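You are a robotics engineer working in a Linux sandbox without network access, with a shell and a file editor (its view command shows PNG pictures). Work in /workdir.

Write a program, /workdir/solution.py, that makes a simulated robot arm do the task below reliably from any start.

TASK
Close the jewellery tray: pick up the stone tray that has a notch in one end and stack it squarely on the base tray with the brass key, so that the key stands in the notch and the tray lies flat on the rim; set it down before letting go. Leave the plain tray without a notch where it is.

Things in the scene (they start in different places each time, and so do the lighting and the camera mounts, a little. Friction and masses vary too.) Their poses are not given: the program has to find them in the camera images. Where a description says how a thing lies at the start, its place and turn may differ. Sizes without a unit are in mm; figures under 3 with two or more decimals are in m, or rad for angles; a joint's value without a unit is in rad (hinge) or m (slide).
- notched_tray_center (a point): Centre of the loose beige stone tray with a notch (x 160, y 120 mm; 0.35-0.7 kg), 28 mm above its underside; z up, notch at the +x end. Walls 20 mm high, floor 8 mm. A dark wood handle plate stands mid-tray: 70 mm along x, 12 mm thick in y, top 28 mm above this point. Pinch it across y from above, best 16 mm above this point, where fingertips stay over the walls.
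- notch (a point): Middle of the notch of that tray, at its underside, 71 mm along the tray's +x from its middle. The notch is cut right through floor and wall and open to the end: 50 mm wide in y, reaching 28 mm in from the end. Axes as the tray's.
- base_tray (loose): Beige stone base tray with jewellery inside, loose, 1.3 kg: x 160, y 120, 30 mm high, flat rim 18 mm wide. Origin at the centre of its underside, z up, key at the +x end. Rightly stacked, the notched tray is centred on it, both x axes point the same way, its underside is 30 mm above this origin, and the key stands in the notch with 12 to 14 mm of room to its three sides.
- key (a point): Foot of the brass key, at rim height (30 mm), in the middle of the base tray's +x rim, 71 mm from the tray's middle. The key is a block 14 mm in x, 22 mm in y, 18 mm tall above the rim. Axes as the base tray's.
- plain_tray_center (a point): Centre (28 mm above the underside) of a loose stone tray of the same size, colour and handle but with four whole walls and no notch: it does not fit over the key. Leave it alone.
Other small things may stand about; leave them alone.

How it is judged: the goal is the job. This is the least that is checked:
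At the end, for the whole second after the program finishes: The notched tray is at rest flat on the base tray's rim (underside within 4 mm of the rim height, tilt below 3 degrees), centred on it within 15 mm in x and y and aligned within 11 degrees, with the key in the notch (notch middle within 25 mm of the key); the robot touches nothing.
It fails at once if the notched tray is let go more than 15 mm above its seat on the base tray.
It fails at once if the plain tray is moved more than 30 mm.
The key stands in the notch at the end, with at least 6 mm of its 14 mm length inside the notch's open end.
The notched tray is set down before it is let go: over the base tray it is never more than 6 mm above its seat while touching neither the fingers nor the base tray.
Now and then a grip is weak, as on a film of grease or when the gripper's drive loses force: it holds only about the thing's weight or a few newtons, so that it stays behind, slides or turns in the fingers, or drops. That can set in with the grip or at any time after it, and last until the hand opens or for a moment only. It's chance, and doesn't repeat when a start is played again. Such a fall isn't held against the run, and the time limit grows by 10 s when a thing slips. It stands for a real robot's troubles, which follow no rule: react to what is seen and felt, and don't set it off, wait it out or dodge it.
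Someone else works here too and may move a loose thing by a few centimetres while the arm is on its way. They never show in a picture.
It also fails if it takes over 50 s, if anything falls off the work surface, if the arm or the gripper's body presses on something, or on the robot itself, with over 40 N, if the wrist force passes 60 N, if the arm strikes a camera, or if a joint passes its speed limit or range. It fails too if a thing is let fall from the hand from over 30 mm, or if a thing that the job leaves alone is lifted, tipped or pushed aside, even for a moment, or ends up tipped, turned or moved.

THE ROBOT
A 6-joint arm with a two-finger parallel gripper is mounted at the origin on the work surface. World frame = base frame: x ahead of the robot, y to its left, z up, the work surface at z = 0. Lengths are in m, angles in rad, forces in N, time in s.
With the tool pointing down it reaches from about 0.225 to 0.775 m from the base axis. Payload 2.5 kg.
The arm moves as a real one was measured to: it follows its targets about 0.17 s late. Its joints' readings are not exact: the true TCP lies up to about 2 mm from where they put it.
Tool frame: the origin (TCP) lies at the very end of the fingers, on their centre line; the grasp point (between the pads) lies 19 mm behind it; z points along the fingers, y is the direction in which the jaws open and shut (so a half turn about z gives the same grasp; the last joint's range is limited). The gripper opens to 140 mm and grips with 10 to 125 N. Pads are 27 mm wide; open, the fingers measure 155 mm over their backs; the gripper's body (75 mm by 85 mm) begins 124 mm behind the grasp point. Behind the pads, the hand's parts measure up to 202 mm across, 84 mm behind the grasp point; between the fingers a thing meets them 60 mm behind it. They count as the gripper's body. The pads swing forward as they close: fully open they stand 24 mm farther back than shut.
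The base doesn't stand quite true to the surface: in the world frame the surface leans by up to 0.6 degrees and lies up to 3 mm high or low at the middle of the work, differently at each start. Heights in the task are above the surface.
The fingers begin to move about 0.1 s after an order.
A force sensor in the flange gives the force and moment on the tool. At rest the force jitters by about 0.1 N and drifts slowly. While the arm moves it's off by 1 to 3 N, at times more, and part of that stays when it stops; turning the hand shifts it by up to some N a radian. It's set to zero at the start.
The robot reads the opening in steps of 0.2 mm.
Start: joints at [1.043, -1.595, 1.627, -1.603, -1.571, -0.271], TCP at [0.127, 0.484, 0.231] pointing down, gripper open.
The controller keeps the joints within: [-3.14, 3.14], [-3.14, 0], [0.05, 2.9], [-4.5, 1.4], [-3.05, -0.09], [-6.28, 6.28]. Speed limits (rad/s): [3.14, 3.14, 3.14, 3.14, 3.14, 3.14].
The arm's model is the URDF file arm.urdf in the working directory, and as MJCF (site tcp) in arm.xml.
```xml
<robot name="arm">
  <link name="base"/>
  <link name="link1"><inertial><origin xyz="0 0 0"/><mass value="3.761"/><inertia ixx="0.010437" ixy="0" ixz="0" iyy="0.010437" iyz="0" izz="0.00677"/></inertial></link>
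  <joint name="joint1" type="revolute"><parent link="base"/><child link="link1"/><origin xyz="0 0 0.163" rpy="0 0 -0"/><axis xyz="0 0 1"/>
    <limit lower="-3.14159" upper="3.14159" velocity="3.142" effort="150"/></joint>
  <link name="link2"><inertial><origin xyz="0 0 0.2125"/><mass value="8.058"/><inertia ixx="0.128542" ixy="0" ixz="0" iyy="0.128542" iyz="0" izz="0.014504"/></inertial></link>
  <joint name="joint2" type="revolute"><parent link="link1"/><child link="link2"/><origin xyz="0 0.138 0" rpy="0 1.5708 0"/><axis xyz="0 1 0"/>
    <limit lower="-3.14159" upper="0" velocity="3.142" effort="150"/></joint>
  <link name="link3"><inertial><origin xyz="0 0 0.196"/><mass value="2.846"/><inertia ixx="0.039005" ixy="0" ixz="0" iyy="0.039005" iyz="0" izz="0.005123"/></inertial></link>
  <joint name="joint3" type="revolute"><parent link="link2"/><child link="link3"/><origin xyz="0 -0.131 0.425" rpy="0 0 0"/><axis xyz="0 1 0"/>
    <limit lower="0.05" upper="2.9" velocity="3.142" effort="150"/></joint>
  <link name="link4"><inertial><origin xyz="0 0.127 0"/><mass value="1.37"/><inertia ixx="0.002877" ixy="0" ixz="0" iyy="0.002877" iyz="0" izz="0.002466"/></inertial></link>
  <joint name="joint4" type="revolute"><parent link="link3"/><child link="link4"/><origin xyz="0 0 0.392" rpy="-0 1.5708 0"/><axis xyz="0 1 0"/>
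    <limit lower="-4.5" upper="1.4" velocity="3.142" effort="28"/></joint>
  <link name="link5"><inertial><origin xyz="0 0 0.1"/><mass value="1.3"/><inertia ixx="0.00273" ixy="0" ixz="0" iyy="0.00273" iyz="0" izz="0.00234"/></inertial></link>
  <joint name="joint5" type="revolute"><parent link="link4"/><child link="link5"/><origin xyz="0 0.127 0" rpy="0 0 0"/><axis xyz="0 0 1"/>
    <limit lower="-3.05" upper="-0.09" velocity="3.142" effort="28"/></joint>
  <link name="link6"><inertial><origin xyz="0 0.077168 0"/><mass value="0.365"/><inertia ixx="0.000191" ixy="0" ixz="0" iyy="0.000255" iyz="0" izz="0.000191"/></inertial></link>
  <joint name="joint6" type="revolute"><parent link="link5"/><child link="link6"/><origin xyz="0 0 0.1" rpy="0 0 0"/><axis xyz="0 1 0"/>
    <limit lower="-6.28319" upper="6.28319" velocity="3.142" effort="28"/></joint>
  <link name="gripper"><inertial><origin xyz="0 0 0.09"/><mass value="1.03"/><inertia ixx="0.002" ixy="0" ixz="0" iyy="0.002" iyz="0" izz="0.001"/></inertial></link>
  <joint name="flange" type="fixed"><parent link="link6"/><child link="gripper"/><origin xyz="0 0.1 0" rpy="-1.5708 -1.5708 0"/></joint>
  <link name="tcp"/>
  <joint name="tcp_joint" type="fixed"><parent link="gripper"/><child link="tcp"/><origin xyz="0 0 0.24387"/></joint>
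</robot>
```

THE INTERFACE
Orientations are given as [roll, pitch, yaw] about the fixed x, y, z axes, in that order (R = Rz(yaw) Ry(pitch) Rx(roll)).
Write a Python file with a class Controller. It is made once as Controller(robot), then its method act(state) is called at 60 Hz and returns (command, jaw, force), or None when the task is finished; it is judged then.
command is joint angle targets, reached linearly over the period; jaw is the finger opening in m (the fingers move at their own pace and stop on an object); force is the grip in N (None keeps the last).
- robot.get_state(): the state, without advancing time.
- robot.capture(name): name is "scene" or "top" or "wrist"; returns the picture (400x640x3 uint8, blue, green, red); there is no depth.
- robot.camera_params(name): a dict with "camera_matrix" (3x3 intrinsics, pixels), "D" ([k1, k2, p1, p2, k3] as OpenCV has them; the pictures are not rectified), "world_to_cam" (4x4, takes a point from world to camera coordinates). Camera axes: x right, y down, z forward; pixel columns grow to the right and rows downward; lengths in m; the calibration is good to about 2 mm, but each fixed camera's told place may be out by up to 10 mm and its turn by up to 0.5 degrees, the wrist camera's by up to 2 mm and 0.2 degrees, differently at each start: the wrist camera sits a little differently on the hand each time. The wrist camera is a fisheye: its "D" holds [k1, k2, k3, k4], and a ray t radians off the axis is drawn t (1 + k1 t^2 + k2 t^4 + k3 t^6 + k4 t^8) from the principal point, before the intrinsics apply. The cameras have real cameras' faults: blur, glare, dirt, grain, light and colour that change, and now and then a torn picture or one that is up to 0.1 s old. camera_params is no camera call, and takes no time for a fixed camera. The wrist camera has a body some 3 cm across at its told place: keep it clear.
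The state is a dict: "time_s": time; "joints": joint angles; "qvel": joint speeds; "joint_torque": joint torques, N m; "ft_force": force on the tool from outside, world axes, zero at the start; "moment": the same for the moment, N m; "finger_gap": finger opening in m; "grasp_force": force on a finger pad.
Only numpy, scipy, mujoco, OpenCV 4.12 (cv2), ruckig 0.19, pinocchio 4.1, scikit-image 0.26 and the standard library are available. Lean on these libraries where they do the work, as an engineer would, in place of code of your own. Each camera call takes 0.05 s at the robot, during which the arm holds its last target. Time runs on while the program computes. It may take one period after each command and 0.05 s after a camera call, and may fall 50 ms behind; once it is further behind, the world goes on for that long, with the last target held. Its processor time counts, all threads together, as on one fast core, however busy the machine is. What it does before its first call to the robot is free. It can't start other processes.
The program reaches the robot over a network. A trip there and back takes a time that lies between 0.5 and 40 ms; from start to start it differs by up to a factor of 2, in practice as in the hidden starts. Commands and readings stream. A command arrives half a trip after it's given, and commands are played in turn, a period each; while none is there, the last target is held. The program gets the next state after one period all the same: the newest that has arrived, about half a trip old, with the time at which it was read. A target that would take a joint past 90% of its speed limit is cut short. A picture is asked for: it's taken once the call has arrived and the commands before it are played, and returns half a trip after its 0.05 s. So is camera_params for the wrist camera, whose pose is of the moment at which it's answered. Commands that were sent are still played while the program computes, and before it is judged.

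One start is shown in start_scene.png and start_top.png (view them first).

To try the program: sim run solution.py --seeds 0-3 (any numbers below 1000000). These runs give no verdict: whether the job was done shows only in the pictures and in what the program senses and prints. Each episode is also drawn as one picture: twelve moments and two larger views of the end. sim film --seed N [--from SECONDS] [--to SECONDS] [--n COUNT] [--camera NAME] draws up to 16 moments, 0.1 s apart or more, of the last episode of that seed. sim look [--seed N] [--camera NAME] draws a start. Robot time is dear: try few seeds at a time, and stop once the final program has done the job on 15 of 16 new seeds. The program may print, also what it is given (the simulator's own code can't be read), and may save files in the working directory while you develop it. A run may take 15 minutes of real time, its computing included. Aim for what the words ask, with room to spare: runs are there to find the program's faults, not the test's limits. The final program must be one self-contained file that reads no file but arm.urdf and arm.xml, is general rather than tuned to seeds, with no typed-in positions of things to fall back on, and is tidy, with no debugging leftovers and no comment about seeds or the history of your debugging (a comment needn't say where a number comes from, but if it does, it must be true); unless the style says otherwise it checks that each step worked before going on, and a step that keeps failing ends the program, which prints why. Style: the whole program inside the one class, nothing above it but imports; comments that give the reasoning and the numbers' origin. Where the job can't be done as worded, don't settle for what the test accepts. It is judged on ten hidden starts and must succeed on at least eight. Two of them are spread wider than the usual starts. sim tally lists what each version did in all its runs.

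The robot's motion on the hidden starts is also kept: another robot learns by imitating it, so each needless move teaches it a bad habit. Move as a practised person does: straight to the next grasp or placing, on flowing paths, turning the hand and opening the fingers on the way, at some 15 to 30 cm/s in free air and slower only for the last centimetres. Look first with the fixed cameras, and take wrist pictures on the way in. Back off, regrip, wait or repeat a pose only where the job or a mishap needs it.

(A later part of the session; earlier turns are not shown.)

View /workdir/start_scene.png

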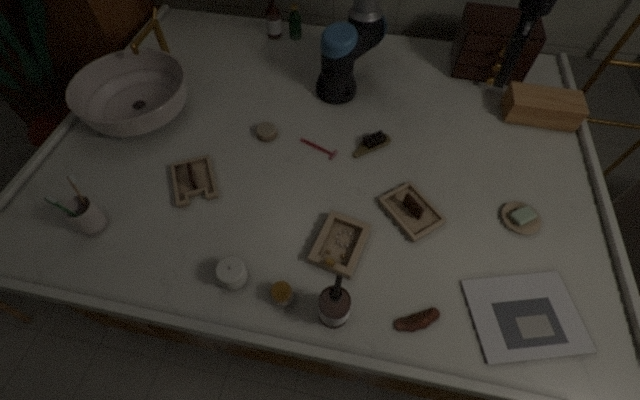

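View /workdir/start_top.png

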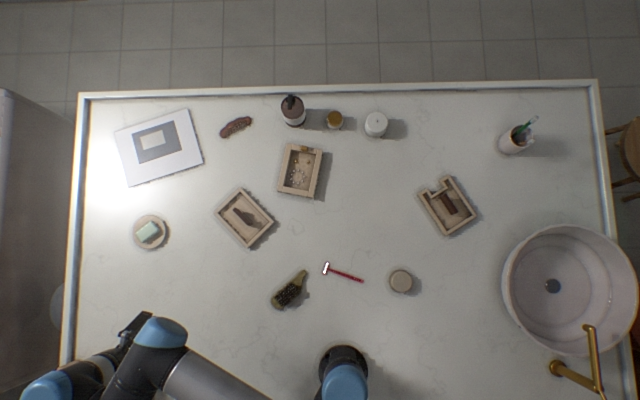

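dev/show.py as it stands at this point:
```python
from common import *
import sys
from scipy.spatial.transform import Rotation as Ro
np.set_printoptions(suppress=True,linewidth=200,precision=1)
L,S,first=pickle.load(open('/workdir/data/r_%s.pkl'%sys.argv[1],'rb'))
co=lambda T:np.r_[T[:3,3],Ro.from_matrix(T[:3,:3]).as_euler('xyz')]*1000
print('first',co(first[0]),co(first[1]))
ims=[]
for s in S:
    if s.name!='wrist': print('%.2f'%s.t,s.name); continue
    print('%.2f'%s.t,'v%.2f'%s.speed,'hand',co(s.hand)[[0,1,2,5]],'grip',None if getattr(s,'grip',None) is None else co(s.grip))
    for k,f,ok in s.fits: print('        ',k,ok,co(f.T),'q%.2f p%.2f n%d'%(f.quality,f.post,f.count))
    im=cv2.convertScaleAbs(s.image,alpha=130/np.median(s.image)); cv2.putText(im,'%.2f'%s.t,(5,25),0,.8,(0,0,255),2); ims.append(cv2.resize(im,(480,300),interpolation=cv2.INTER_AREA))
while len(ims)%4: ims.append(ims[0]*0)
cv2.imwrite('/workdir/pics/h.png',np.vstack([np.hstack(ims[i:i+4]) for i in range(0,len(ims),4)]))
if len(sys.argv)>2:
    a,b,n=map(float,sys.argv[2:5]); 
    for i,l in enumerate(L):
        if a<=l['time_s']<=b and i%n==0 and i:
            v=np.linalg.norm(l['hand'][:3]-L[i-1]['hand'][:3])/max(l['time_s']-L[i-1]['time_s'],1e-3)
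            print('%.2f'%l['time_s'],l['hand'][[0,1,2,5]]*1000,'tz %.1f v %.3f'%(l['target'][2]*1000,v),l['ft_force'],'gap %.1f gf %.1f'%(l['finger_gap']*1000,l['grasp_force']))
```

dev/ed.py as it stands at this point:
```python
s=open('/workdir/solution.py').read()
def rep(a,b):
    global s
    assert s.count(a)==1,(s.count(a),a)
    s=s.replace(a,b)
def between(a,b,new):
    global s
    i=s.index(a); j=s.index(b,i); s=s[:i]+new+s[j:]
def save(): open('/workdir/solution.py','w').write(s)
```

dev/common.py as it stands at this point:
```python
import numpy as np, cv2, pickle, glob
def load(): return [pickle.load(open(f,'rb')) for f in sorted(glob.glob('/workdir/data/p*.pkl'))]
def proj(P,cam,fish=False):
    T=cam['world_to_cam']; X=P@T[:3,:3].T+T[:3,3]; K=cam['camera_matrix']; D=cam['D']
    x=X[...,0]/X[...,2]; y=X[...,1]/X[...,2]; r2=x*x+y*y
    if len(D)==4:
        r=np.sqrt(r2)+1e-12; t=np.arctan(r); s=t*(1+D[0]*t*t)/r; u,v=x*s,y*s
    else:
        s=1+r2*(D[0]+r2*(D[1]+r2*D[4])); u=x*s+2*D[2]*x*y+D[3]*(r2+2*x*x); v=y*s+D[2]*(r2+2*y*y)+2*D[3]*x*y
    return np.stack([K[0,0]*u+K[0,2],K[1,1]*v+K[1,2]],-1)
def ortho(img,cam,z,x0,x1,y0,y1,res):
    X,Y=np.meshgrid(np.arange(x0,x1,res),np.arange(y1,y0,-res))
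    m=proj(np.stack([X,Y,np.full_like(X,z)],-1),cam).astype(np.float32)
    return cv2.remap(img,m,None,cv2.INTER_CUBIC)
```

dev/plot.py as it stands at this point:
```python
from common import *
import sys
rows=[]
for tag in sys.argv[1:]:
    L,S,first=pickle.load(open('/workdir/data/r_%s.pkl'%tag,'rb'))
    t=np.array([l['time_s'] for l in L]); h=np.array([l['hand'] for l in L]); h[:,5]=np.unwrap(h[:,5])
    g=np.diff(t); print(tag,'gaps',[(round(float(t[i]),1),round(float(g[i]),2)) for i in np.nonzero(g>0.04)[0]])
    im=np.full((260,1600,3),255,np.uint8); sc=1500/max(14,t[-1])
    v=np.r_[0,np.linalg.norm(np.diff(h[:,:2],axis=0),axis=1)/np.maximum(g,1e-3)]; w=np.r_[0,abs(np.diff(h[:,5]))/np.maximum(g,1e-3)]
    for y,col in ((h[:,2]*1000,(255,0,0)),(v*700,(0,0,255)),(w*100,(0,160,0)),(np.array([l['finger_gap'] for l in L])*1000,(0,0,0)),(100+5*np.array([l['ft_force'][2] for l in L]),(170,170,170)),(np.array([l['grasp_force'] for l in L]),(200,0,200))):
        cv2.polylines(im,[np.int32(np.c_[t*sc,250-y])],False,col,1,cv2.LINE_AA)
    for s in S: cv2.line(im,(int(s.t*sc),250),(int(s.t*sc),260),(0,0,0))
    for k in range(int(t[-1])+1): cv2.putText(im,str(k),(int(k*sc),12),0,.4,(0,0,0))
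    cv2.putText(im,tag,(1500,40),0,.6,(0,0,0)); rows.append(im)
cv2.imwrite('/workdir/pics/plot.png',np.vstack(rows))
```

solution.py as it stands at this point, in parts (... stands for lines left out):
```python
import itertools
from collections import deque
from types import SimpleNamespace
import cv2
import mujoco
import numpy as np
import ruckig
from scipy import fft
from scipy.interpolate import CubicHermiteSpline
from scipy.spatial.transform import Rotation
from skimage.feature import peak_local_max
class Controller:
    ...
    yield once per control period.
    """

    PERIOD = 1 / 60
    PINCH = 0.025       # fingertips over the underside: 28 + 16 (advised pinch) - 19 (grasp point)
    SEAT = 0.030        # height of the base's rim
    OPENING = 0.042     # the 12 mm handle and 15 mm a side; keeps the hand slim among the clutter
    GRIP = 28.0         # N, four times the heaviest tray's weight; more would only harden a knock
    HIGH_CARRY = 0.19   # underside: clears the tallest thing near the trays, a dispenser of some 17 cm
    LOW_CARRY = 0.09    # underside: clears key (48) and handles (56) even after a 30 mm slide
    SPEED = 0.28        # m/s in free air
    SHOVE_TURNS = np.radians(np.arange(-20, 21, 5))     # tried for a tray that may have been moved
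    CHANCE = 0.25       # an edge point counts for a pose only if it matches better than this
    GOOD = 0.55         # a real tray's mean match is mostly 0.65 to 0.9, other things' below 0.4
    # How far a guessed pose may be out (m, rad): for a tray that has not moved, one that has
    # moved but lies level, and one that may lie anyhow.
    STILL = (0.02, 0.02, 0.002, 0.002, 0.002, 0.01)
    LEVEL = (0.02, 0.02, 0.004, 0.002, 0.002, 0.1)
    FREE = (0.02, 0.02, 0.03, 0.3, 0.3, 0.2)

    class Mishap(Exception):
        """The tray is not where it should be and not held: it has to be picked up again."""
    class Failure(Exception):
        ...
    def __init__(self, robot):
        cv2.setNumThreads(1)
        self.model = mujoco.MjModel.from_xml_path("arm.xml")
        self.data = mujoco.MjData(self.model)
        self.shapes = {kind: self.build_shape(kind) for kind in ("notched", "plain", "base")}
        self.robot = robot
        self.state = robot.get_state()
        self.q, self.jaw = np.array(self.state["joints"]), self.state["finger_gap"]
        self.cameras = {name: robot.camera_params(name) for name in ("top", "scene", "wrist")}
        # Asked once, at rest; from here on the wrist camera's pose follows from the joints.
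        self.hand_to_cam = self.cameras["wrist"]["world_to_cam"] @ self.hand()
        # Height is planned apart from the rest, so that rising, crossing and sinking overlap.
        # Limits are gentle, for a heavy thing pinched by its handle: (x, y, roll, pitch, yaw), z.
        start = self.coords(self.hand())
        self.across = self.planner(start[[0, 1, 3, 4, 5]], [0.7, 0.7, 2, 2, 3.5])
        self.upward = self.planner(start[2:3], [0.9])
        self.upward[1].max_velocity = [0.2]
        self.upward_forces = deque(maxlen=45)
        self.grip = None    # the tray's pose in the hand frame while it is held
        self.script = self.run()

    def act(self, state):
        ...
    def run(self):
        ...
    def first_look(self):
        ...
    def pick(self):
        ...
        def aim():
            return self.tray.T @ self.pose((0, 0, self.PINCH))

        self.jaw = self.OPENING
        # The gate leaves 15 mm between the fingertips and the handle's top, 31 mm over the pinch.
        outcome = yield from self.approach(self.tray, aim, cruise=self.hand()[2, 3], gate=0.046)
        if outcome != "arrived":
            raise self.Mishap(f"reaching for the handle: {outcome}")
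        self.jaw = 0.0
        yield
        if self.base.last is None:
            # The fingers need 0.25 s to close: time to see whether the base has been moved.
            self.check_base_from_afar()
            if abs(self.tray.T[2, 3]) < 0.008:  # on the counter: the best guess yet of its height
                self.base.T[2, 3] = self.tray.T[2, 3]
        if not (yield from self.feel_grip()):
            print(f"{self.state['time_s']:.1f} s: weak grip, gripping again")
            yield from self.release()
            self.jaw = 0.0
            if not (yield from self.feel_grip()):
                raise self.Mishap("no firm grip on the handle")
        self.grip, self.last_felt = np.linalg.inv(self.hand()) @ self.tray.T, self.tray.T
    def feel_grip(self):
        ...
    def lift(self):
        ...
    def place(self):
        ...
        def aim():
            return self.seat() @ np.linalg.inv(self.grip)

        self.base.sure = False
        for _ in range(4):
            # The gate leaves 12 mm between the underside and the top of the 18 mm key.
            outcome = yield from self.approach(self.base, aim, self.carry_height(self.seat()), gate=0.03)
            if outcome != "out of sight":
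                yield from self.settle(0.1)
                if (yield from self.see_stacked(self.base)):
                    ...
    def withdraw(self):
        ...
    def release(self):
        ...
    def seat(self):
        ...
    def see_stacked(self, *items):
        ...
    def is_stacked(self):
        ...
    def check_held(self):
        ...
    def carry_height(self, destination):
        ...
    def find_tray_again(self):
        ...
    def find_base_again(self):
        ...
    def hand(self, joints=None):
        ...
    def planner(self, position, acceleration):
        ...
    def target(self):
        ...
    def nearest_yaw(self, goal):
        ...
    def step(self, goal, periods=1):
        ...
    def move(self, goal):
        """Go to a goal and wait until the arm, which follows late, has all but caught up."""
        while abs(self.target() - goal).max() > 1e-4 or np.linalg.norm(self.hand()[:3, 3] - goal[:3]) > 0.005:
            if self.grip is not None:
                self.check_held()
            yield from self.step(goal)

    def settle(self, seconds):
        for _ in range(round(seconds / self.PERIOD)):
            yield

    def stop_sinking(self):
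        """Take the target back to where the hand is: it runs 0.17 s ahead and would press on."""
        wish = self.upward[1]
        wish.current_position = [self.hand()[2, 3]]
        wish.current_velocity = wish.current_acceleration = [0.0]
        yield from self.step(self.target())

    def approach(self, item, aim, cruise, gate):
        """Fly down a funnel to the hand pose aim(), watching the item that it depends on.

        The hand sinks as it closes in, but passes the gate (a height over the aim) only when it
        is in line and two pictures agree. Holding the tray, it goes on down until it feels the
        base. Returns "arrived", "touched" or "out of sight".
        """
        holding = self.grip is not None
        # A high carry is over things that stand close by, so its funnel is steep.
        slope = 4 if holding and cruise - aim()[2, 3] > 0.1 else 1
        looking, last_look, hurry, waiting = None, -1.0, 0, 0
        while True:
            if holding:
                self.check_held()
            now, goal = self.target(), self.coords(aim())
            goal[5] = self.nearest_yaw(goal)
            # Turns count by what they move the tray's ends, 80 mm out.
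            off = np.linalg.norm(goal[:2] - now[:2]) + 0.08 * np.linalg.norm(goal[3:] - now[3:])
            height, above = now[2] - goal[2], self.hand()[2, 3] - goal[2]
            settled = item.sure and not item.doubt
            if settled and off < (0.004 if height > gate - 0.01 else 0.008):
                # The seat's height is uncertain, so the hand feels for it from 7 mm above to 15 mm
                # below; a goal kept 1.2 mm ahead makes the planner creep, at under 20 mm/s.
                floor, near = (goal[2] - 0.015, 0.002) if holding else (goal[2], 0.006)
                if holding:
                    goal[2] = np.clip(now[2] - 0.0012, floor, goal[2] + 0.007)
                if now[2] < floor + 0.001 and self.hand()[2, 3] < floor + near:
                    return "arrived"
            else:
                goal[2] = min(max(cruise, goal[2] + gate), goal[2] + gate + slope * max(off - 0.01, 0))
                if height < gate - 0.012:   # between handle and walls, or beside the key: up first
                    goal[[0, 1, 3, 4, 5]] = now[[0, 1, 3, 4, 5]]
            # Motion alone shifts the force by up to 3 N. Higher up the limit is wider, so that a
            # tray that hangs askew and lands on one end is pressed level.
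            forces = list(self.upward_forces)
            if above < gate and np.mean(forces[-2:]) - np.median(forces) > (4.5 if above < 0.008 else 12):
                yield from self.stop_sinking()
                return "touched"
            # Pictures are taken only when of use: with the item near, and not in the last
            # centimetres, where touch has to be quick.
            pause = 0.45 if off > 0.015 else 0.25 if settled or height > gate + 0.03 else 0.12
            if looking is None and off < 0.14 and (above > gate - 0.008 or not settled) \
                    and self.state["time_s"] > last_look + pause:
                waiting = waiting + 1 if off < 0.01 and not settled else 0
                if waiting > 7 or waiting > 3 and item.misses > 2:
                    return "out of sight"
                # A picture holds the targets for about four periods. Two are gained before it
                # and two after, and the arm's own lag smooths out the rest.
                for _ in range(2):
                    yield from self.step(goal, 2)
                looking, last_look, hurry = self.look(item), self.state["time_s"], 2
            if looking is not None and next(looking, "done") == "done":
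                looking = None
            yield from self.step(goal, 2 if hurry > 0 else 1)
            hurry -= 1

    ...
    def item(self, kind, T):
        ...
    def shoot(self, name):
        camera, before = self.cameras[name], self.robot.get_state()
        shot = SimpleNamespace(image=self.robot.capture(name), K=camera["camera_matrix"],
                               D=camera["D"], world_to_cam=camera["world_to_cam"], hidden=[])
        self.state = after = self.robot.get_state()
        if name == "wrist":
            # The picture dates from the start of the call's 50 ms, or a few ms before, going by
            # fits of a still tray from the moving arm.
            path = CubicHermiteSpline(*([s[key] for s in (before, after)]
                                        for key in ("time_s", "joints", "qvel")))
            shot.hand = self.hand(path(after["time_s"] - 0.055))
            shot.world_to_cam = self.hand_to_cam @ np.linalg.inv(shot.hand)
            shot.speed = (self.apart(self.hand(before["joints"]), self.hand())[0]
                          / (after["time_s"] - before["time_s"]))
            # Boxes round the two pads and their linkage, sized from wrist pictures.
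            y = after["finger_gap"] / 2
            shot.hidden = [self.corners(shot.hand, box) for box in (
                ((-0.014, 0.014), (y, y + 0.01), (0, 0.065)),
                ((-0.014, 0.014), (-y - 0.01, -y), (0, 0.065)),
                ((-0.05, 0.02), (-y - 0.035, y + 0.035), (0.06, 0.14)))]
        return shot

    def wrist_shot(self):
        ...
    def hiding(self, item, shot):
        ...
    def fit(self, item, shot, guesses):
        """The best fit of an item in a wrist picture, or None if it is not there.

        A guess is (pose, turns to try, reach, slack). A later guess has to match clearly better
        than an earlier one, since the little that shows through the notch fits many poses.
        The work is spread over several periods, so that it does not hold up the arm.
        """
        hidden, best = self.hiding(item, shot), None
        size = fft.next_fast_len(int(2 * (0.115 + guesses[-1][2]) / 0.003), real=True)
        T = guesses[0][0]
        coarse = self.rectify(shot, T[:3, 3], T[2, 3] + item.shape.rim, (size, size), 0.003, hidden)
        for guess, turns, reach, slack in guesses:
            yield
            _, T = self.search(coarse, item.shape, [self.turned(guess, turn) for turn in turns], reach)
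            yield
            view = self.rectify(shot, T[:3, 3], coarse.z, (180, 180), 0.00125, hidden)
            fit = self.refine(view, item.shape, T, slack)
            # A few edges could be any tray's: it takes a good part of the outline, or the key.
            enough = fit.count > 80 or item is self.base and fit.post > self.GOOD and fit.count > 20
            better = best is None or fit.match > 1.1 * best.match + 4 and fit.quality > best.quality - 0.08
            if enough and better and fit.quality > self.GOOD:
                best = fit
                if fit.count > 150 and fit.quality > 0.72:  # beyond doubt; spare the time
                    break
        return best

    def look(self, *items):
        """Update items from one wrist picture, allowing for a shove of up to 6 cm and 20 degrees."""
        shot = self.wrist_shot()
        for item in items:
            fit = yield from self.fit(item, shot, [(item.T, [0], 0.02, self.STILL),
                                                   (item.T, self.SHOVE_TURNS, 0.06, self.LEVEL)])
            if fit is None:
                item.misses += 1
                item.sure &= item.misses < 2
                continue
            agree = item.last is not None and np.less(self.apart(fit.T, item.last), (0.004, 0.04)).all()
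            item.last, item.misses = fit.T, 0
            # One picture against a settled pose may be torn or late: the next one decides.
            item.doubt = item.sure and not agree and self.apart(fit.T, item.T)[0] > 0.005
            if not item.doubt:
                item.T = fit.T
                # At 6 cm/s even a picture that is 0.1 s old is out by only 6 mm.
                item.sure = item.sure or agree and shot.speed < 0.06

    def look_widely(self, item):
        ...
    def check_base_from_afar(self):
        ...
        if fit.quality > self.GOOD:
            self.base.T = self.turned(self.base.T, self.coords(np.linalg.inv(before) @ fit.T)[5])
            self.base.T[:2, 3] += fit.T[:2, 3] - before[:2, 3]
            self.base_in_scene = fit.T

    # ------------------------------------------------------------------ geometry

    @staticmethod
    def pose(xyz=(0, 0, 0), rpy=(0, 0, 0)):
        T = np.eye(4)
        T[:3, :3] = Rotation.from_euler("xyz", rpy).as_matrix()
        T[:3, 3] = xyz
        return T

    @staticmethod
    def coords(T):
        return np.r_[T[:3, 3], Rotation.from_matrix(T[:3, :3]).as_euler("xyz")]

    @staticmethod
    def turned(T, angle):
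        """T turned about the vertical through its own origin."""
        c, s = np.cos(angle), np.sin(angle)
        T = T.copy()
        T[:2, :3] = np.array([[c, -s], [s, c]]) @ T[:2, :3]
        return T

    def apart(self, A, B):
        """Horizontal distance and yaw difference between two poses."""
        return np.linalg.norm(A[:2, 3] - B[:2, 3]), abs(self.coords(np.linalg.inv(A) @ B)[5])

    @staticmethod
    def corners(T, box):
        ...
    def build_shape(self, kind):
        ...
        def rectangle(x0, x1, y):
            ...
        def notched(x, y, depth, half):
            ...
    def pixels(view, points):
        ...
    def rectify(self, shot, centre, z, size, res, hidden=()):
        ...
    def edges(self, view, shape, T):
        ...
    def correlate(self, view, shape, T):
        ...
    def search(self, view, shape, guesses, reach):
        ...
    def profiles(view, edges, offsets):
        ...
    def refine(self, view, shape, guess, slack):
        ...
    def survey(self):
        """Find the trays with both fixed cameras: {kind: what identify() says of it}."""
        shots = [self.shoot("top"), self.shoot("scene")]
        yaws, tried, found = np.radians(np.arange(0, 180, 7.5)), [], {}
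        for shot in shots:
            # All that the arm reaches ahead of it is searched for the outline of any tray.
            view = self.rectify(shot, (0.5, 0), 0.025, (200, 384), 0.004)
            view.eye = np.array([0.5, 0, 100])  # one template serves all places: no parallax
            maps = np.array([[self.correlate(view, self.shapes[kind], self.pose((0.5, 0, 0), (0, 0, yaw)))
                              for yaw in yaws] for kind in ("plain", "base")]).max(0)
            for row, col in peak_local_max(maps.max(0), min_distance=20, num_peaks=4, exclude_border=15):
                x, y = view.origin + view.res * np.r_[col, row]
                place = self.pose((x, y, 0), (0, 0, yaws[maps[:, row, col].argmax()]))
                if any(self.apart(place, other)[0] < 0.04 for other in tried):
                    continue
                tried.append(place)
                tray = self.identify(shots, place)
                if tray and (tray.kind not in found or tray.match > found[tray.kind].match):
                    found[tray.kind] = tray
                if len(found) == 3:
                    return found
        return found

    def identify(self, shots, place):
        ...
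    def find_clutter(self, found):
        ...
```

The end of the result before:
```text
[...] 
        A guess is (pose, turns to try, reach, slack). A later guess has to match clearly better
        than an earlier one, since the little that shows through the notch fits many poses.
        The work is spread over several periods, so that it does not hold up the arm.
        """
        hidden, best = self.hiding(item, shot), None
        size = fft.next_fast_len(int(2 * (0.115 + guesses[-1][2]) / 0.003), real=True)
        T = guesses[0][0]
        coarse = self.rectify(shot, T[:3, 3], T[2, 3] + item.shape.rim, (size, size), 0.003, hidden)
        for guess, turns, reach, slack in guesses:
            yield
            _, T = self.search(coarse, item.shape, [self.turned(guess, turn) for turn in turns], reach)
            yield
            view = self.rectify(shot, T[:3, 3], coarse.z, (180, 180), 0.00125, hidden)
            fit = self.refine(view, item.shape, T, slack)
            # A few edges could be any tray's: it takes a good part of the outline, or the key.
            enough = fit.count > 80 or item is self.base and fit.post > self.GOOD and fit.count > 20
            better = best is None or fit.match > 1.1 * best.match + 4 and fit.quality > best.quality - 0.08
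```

```bash
cd /workdir/dev; python3 show.py 465_458 | tail -15; python3 - <<'E'
from ed import *
between("            # Motion alone shifts","            # Pictures are taken only","""            # Motion alone shifts the force by up to 3 N. Above the creep the limit is wider, so
            # that a tray that hangs askew and lands on one end is pressed level.
            free = np.median(self.upward_forces)
            if above < gate and self.push(2) - free > (4.5 if holding and above < 0.008 else 12):
                yield from self.stop_sinking()
                for _ in range(6):
                    yield
                # A true touch lasts, as the base takes over the tray's weight of 3.4 N or more.
                if not holding or self.push(4) - free > 2:
                    return "touched"
                continue
""")
between("    def settle(self","    def stop_sinking",'''    def push(self, periods):
        """The mean upward force on the hand over the last periods."""
        return np.mean(list(self.upward_forces)[-periods:])

''')
rep("                yield from self.settle(0.1)\n","")
rep("GRIP = 28.0         # N, four times the heaviest tray's weight; more would only harden a knock","GRIP = 25.0         # N on each pad for a tray of up to 7 N; more would only harden a knock")
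rep("""            agree = item.last is not None and np.less(self.apart(fit.T, item.last), (0.004, 0.04)).all()
""","""            agree = item.last is not None and self.alike(fit.T, item.last)
""")
rep("self.apart(fit.T, item.T)[0] > 0.005","not self.alike(fit.T, item.T)")
between("    def apart(self","    @staticmethod\n    def corners",'''    @staticmethod
    def apart(A, B):
        """Horizontal distance between two poses."""
        return np.linalg.norm(A[:2, 3] - B[:2, 3])

    def alike(self, A, B):
        """Whether two fits differ by no more than their noise: 4 mm and some 2 degrees."""
        return self.apart(A, B) < 0.004 and abs(self.coords(np.linalg.inv(A) @ B)[5]) < 0.04

''')
rep("self.hand())[0]\n","self.hand())\n"); rep("self.apart(place, other)[0]","self.apart(place, other)")
save()
E
cat > fuzz.py <<'E'
from common import *
import sys,os; sys.path.insert(0,'/workdir'); os.chdir('/workdir')
from solution import Controller
d=load()[0]
class R:
    def get_state(s): return d['state']
    def camera_params(s,n): return d[n+'_p']
c=Controller(R()); c.pose0=c.pose; rng=np.random.default_rng(0); n=0; bad=0; vmax=0
for k in range(1200):
    g=np.r_[rng.uniform(.4,.68),rng.uniform(-.3,.3),rng.uniform(.03,.2),rng.normal(0,1e-4,2),rng.uniform(-2,2)]
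    for j in range(rng.integers(3,12)):
        g=g+rng.normal(0,1,6)*[1,1,1,.1,.1,3]*10.**rng.uniform(-6,-2); n+=1
        fr=rng.random()<.15
        for i in range(rng.integers(1,40)):
            try: next(c.step(c.target() if fr else g,rng.integers(1,3)))
            except Exception as e: bad+=1; print(type(e),str(e)[:150]); break
            vmax=max(vmax,np.linalg.norm(c.across[1].current_velocity[:2]))
print(n,bad,vmax)
E
OMP_NUM_THREADS=1 python3 fuzz.py | tail
```

```text
12.00 v0.03 hand [ 478.  -141.1   77.7  981.5] grip [ -0.9  -0.5 -26.4   0.5   0.    1.4]
         base True [ 535.   -53.9    0.7    0.1   -0.  1005.3] q0.66 p0.42 n96
12.48 v0.19 hand [511.3 -81.2 114.6 993.6] grip [ -0.5  -0.8 -26.    0.6   0.    1.9]
         base True [ 539.8  -45.6    0.5    0.2    0.  1003.7] q0.74 p0.92 n81
12.67 v0.08 hand [521.7 -56.6 109.1 998.1] grip [ -0.3  -0.5 -25.7   0.1  -0.   -6.7]
         base True [ 539.7  -46.3    0.5    0.1    0.  1005.5] q0.81 p0.93 n57
12.85 v0.03 hand [ 530.   -51.7   94.1 1000.8] grip [ -0.4  -0.5 -25.4   0.1  -0.   -5.7]
         base True [ 539.4  -46.9    0.3    0.1    0.  1005.5] q0.77 p0.90 n59
13.15 v0.02 hand [ 537.5  -47.3   85.9 1008.2] grip [ -0.5  -0.3 -25.4   0.1   0.   -7.4]
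         base True [ 539.5  -46.2    0.1    0.1    0.  1004.7] q0.90 p0.93 n39
14.10 v0.00 hand [ 540.   -45.7   56.3 1012.2] grip [ -0.6   0.  -25.2   0.2   0.1  -8. ]
         base True [ 542.3  -48.5   -1.     0.2    0.  1048.2] q0.91 p0.93 n36
15.23 v0.00 hand [ 539.9  -45.7  135.3 1012.2] grip None
         tray True [ 539.9  -45.5   30.9   -1.3   -0.5 1007.9] q0.80 p0.71 n221
         base True [ 543.   -46.5   -1.     0.2    0.1 1047.9] q0.92 p0.94 n36
8330 0 0.28544333928172694
```

```bash
cd /workdir/dev; cat > t5.py <<'E'
from common import *
import sys,os,time; sys.path.insert(0,'/workdir'); os.chdir('/workdir')
np.set_printoptions(suppress=True,linewidth=200,precision=1)
from solution import Controller
d=load()[0]
class R:
    def get_state(s): return d['state']
    def camera_params(s,n): return d[n+'_p']
c=Controller(R()); ims=[]
for f in sorted(glob.glob('data/r_*.pkl')):
  L,S,first=pickle.load(open(f,'rb'))
  W=[s for s in S if any(k=='base' and ok for k,_,ok in s.fits)]
  for a,s in zip(W[-4:-1],W[-3:]):
    c.tray=c.item('notched',s.trayT); c.base=c.item('base',[f for k,f,ok in a.fits if k=='base'][-1].T); out=[]
    for g in ((c.base.T,[0],.02,c.STILL),(c.base.T,c.SHOVE_TURNS,.06,c.LEVEL)):
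        gen=c.fit(c.base,s,[g])
        try:
            while True: next(gen)
        except StopIteration as e: r=e.value
        out.append(None if r is None else ((c.coords(np.linalg.inv(c.base.T)@r.T)[[0,1,5]]*1000).round(1).tolist(),round(float(r.match),1),round(float(r.quality),2),int(r.count)))
    print(f[7:14],'%.1f'%s.t,*out)
E
OMP_NUM_THREADS=1 python3 t5.py
```

```text
419_432 18.1 ([-1.0, -0.4, -0.1], 36.5, 0.91, 39) ([-1.0, -0.2, -2.2], 36.4, 0.91, 39)
419_432 18.8 ([0.2, 0.2, -0.3], 36.6, 0.94, 37) ([1.2, -9.7, 125.9], 34.1, 0.67, 66)
419_432 19.9 ([0.3, 0.8, -0.2], 34.1, 0.92, 35) ([1.0, -6.8, 100.4], 34.2, 0.78, 48)
437_326 8.1 ([0.3, 0.3, -0.5], 36.8, 0.91, 40) ([0.2, -2.0, 23.5], 36.5, 0.9, 40)
437_326 9.0 ([0.4, -0.1, -0.5], 36.2, 0.93, 37) ([0.4, -4.3, 50.7], 37.5, 0.92, 40)
437_326 10.1 ([0.7, 0.7, -0.3], 35.5, 0.91, 38) ([1.7, -3.4, 47.8], 34.4, 0.88, 39)
442_214 8.1 ([-0.3, 0.2, -0.2], 25.5, 0.71, 40) ([-0.4, 0.8, -8.8], 25.5, 0.71, 40)
442_214 9.5 ([-0.4, -0.6, 0.1], 34.6, 0.92, 36) ([-0.4, -2.5, 30.5], 35.1, 0.91, 37)
442_214 10.6 ([0.6, 2.4, -0.5], 34.1, 0.89, 37) ([0.3, 0.4, 24.8], 34.0, 0.89, 37)
465_458 13.2 ([0.7, 0.3, -0.7], 35.5, 0.9, 39) ([1.0, -0.2, 7.5], 36.5, 0.9, 40)
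465_458 14.1 ([-0.3, -5.0, 0.1], 24.7, 0.72, 37) ([-0.5, -3.6, 43.4], 34.1, 0.91, 36)
465_458 15.2 ([2.1, 0.4, -0.2], 35.0, 0.92, 36) ([2.4, -1.9, 33.8], 35.4, 0.88, 40)
477_368 9.5 ([1.0, -0.8, -0.3], 28.8, 0.68, 61) ([1.1, -0.0, -8.8], 29.3, 0.68, 63)
477_368 10.6 ([-0.2, -0.6, -0.0], 30.5, 0.77, 48) ([-0.2, -1.3, 1.9], 35.6, 0.94, 36)
477_368 11.6 ([0.5, 1.6, 0.1], 32.7, 0.87, 37) ([0.6, -1.1, 37.4], 33.2, 0.86, 38)
483_266 11.2 ([0.9, -1.2, 0.3], 28.7, 0.75, 41) ([0.7, 0.1, -16.6], 28.2, 0.75, 40)
483_266 12.2 ([0.2, -0.0, 0.3], 35.1, 0.91, 37) ([0.7, -4.3, 54.8], 35.0, 0.9, 38)
483_266 13.3 ([-0.2, 0.9, -0.3], 34.9, 0.91, 37) ([-0.1, -1.7, 31.2], 34.7, 0.91, 37)
527_439 9.9 ([-0.5, -0.6, -1.4], 30.7, 0.8, 40) ([-0.6, 1.3, -24.0], 30.3, 0.79, 40)
527_439 10.6 ([0.3, -0.1, -0.6], 33.8, 0.89, 37) ([0.5, 2.7, -36.3], 33.9, 0.89, 37)
527_439 11.7 ([0.0, -0.4, -0.4], 29.5, 0.81, 37) ([-0.5, -2.8, 28.0], 30.1, 0.82, 37)
535_203 9.1 ([-0.4, -0.3, 0.6], 36.3, 0.88, 42) ([-0.2, 1.9, -26.9], 36.2, 0.87, 42)
535_203 10.1 ([-0.2, 0.7, -0.4], 36.1, 0.93, 37) ([-0.2, 1.4, -9.7], 36.1, 0.93, 37)
535_203 11.1 ([0.1, -0.4, -0.5], 35.2, 0.91, 37) ([0.1, 2.9, -45.1], 35.2, 0.91, 37)
601_311 9.8 ([0.3, 0.1, 0.0], 26.4, 0.71, 42) ([0.3, 0.0, 0.9], 26.4, 0.7, 42)
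601_311 11.0 ([0.1, 0.1, -0.5], 36.4, 0.95, 36) ([0.1, -0.9, 12.9], 37.0, 0.95, 37)
601_311 12.1 ([-0.1, 0.6, -0.5], 33.7, 0.9, 36) ([-0.2, 0.5, 5.5], 33.8, 0.9, 36)
614_288 9.9 ([0.0, -0.3, 0.5], 36.5, 0.9, 40) ([0.2, -4.9, 56.2], 35.5, 0.91, 38)
614_288 10.8 ([-0.2, -0.4, 0.5], 35.3, 0.92, 37) ([-0.1, -5.5, 72.5], 35.3, 0.86, 42)
614_288 11.9 ([0.4, 0.5, -0.3], 36.6, 0.94, 37) ([0.5, -3.1, 44.3], 36.2, 0.93, 37)
670_215 7.9 ([0.5, -1.1, 0.2], 36.1, 0.89, 40) ([0.5, -1.4, 4.0], 36.1, 0.9, 40)
670_215 8.9 ([0.3, 0.9, 0.1], 33.9, 0.89, 37) ([0.3, -0.7, 23.0], 33.7, 0.9, 36)
670_215 9.9 ([-0.0, 0.4, 1.0], 34.2, 0.91, 36) ([0.6, -7.3, 114.9], 33.1, 0.75, 50)
```

```bash
cd /workdir/dev; python3 - <<'E'
from ed import *
rep("""            fit = yield from self.fit(item, shot, [(item.T, [0], 0.02, self.STILL),
""","""            fit = yield from self.fit(item, shot, [(item.T, [0], 0.001, self.STILL),
                                                   (item.T, [0], 0.06, self.STILL),
""")
rep("""        for guess, turns, reach, slack in guesses:
            yield
""","""        for guess, turns, reach, slack in guesses:
            if best and best.count > 150 and best.quality > 0.72 and len(turns) > 1:
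                break   # beyond doubt already, and trying turns is the slow part
            yield
""")
rep("""                if fit.count > 150 and fit.quality > 0.72:  # beyond doubt; spare the time
                    break
""","")
rep('''"""Update items from one wrist picture, allowing for a shove of up to 6 cm and 20 degrees."""''','''"""Update items from one wrist picture: unmoved, shoved by up to 6 cm, or turned as well."""''')
rep("""    # How far a guessed pose may be out (m, rad): for a tray that has not moved, one that has
    # moved but lies level, and one that may lie anyhow.""","""    # How far a guessed pose may be out (m, rad): for a tray that has not turned, one that may
    # have turned but lies level, and one that may lie anyhow.""")
save()
E
cd ..; rm data/r_*; cat solution.py dev/wrap.py > dev/logged.py; sim run dev/logged.py --seeds 100-103; cd dev; python3 plot.py $(ls ../data | grep r_ | cut -c3-9)
```

View /workdir/pics/plot.png

```text
seed 100: ran (10.24 s, 0.52 s of it while the program computed)
  peaks (forces smoothed over 0.04 s; joint_speed as a share of its limit): {'wrist_N': 20.12, 'joint_speed': 0.44}
  printed:
    472_318 err mm/mrad [ 0.1  0.9 -2.1  1.8 -0.5 -2.8] heldq 0.64 Fmax 29 pics 14 zmax held 0.115 base-first [-1.  8.  2.]
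seed 101: ran (12.93 s, 0.35 s of it while the program computed)
  peaks (forces smoothed over 0.04 s; joint_speed as a share of its limit): {'wrist_N': 13.4, 'joint_speed': 0.48}
  printed:
    516_427 err mm/mrad [-1.4 -0.4 -0.6  1.3 -0.2  0.1] heldq 0.76 Fmax 18 pics 13 zmax held 0.215 base-first [-5.  0. -7.]
seed 102: ran (11.17 s, 0.28 s of it while the program computed)
  peaks (forces smoothed over 0.04 s; joint_speed as a share of its limit): {'wrist_N': 21.06, 'joint_speed': 0.57}; upsets: ['notched_tray was moved 26 mm at 3.6 s']
  printed:
    499_299 err mm/mrad [ 0.  -1.6 -1.9 -0.3 -0.6  3.8] heldq 0.66 Fmax 30 pics 13 zmax held 0.111 base-first [-4. -1.  0.]
seed 103: ran (10.38 s, 0.53 s of it while the program computed)
  peaks (forces smoothed over 0.04 s; joint_speed as a share of its limit): {'wrist_N': 13.76, 'joint_speed': 0.4}; upsets: ['notched_tray was moved 18 mm at 2.2 s']
  printed:
    478_321 err mm/mrad [ 0.1  1.1 -5.9  0.8  1.4  1.2] heldq 0.65 Fmax 18 pics 13 zmax held 0.114 base-first [-2. -2. -3.]
seed 100 drawn, picture: /workdir/pics/film_41_100.png
seed 101 drawn, picture: /workdir/pics/film_41_101.png
seed 102 drawn, picture: /workdir/pics/film_41_102.png
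seed 103 drawn, picture: /workdir/pics/film_41_103.png
4 run
472_318 gaps [(0.0, 0.66), (1.8, 0.08), (2.3, 0.08), (2.5, 0.08), (2.9, 0.07), (3.4, 0.08), (5.3, 0.08), (5.8, 0.08), (6.0, 0.08), (6.2, 0.08), (6.5, 0.08), (7.5, 0.08), (8.7, 0.08)]
478_321 gaps [(0.0, 0.67), (2.1, 0.08), (2.6, 0.08), (2.9, 0.07), (3.2, 0.08), (3.6, 0.08), (5.5, 0.08), (5.9, 0.08), (6.1, 0.08), (6.4, 0.08), (7.7, 0.08), (8.8, 0.08)]
499_299 gaps [(0.0, 0.42), (3.3, 0.08), (3.8, 0.08), (4.1, 0.08), (4.4, 0.08), (4.9, 0.08), (6.5, 0.08), (6.9, 0.08), (7.1, 0.07), (7.4, 0.08), (8.4, 0.08), (9.6, 0.08)]
516_427 gaps [(0.0, 0.5), (3.9, 0.08), (4.3, 0.08), (4.6, 0.08), (4.9, 0.08), (5.5, 0.08), (8.1, 0.08), (8.5, 0.08), (8.8, 0.08), (9.1, 0.08), (10.2, 0.08), (11.4, 0.08)]
```

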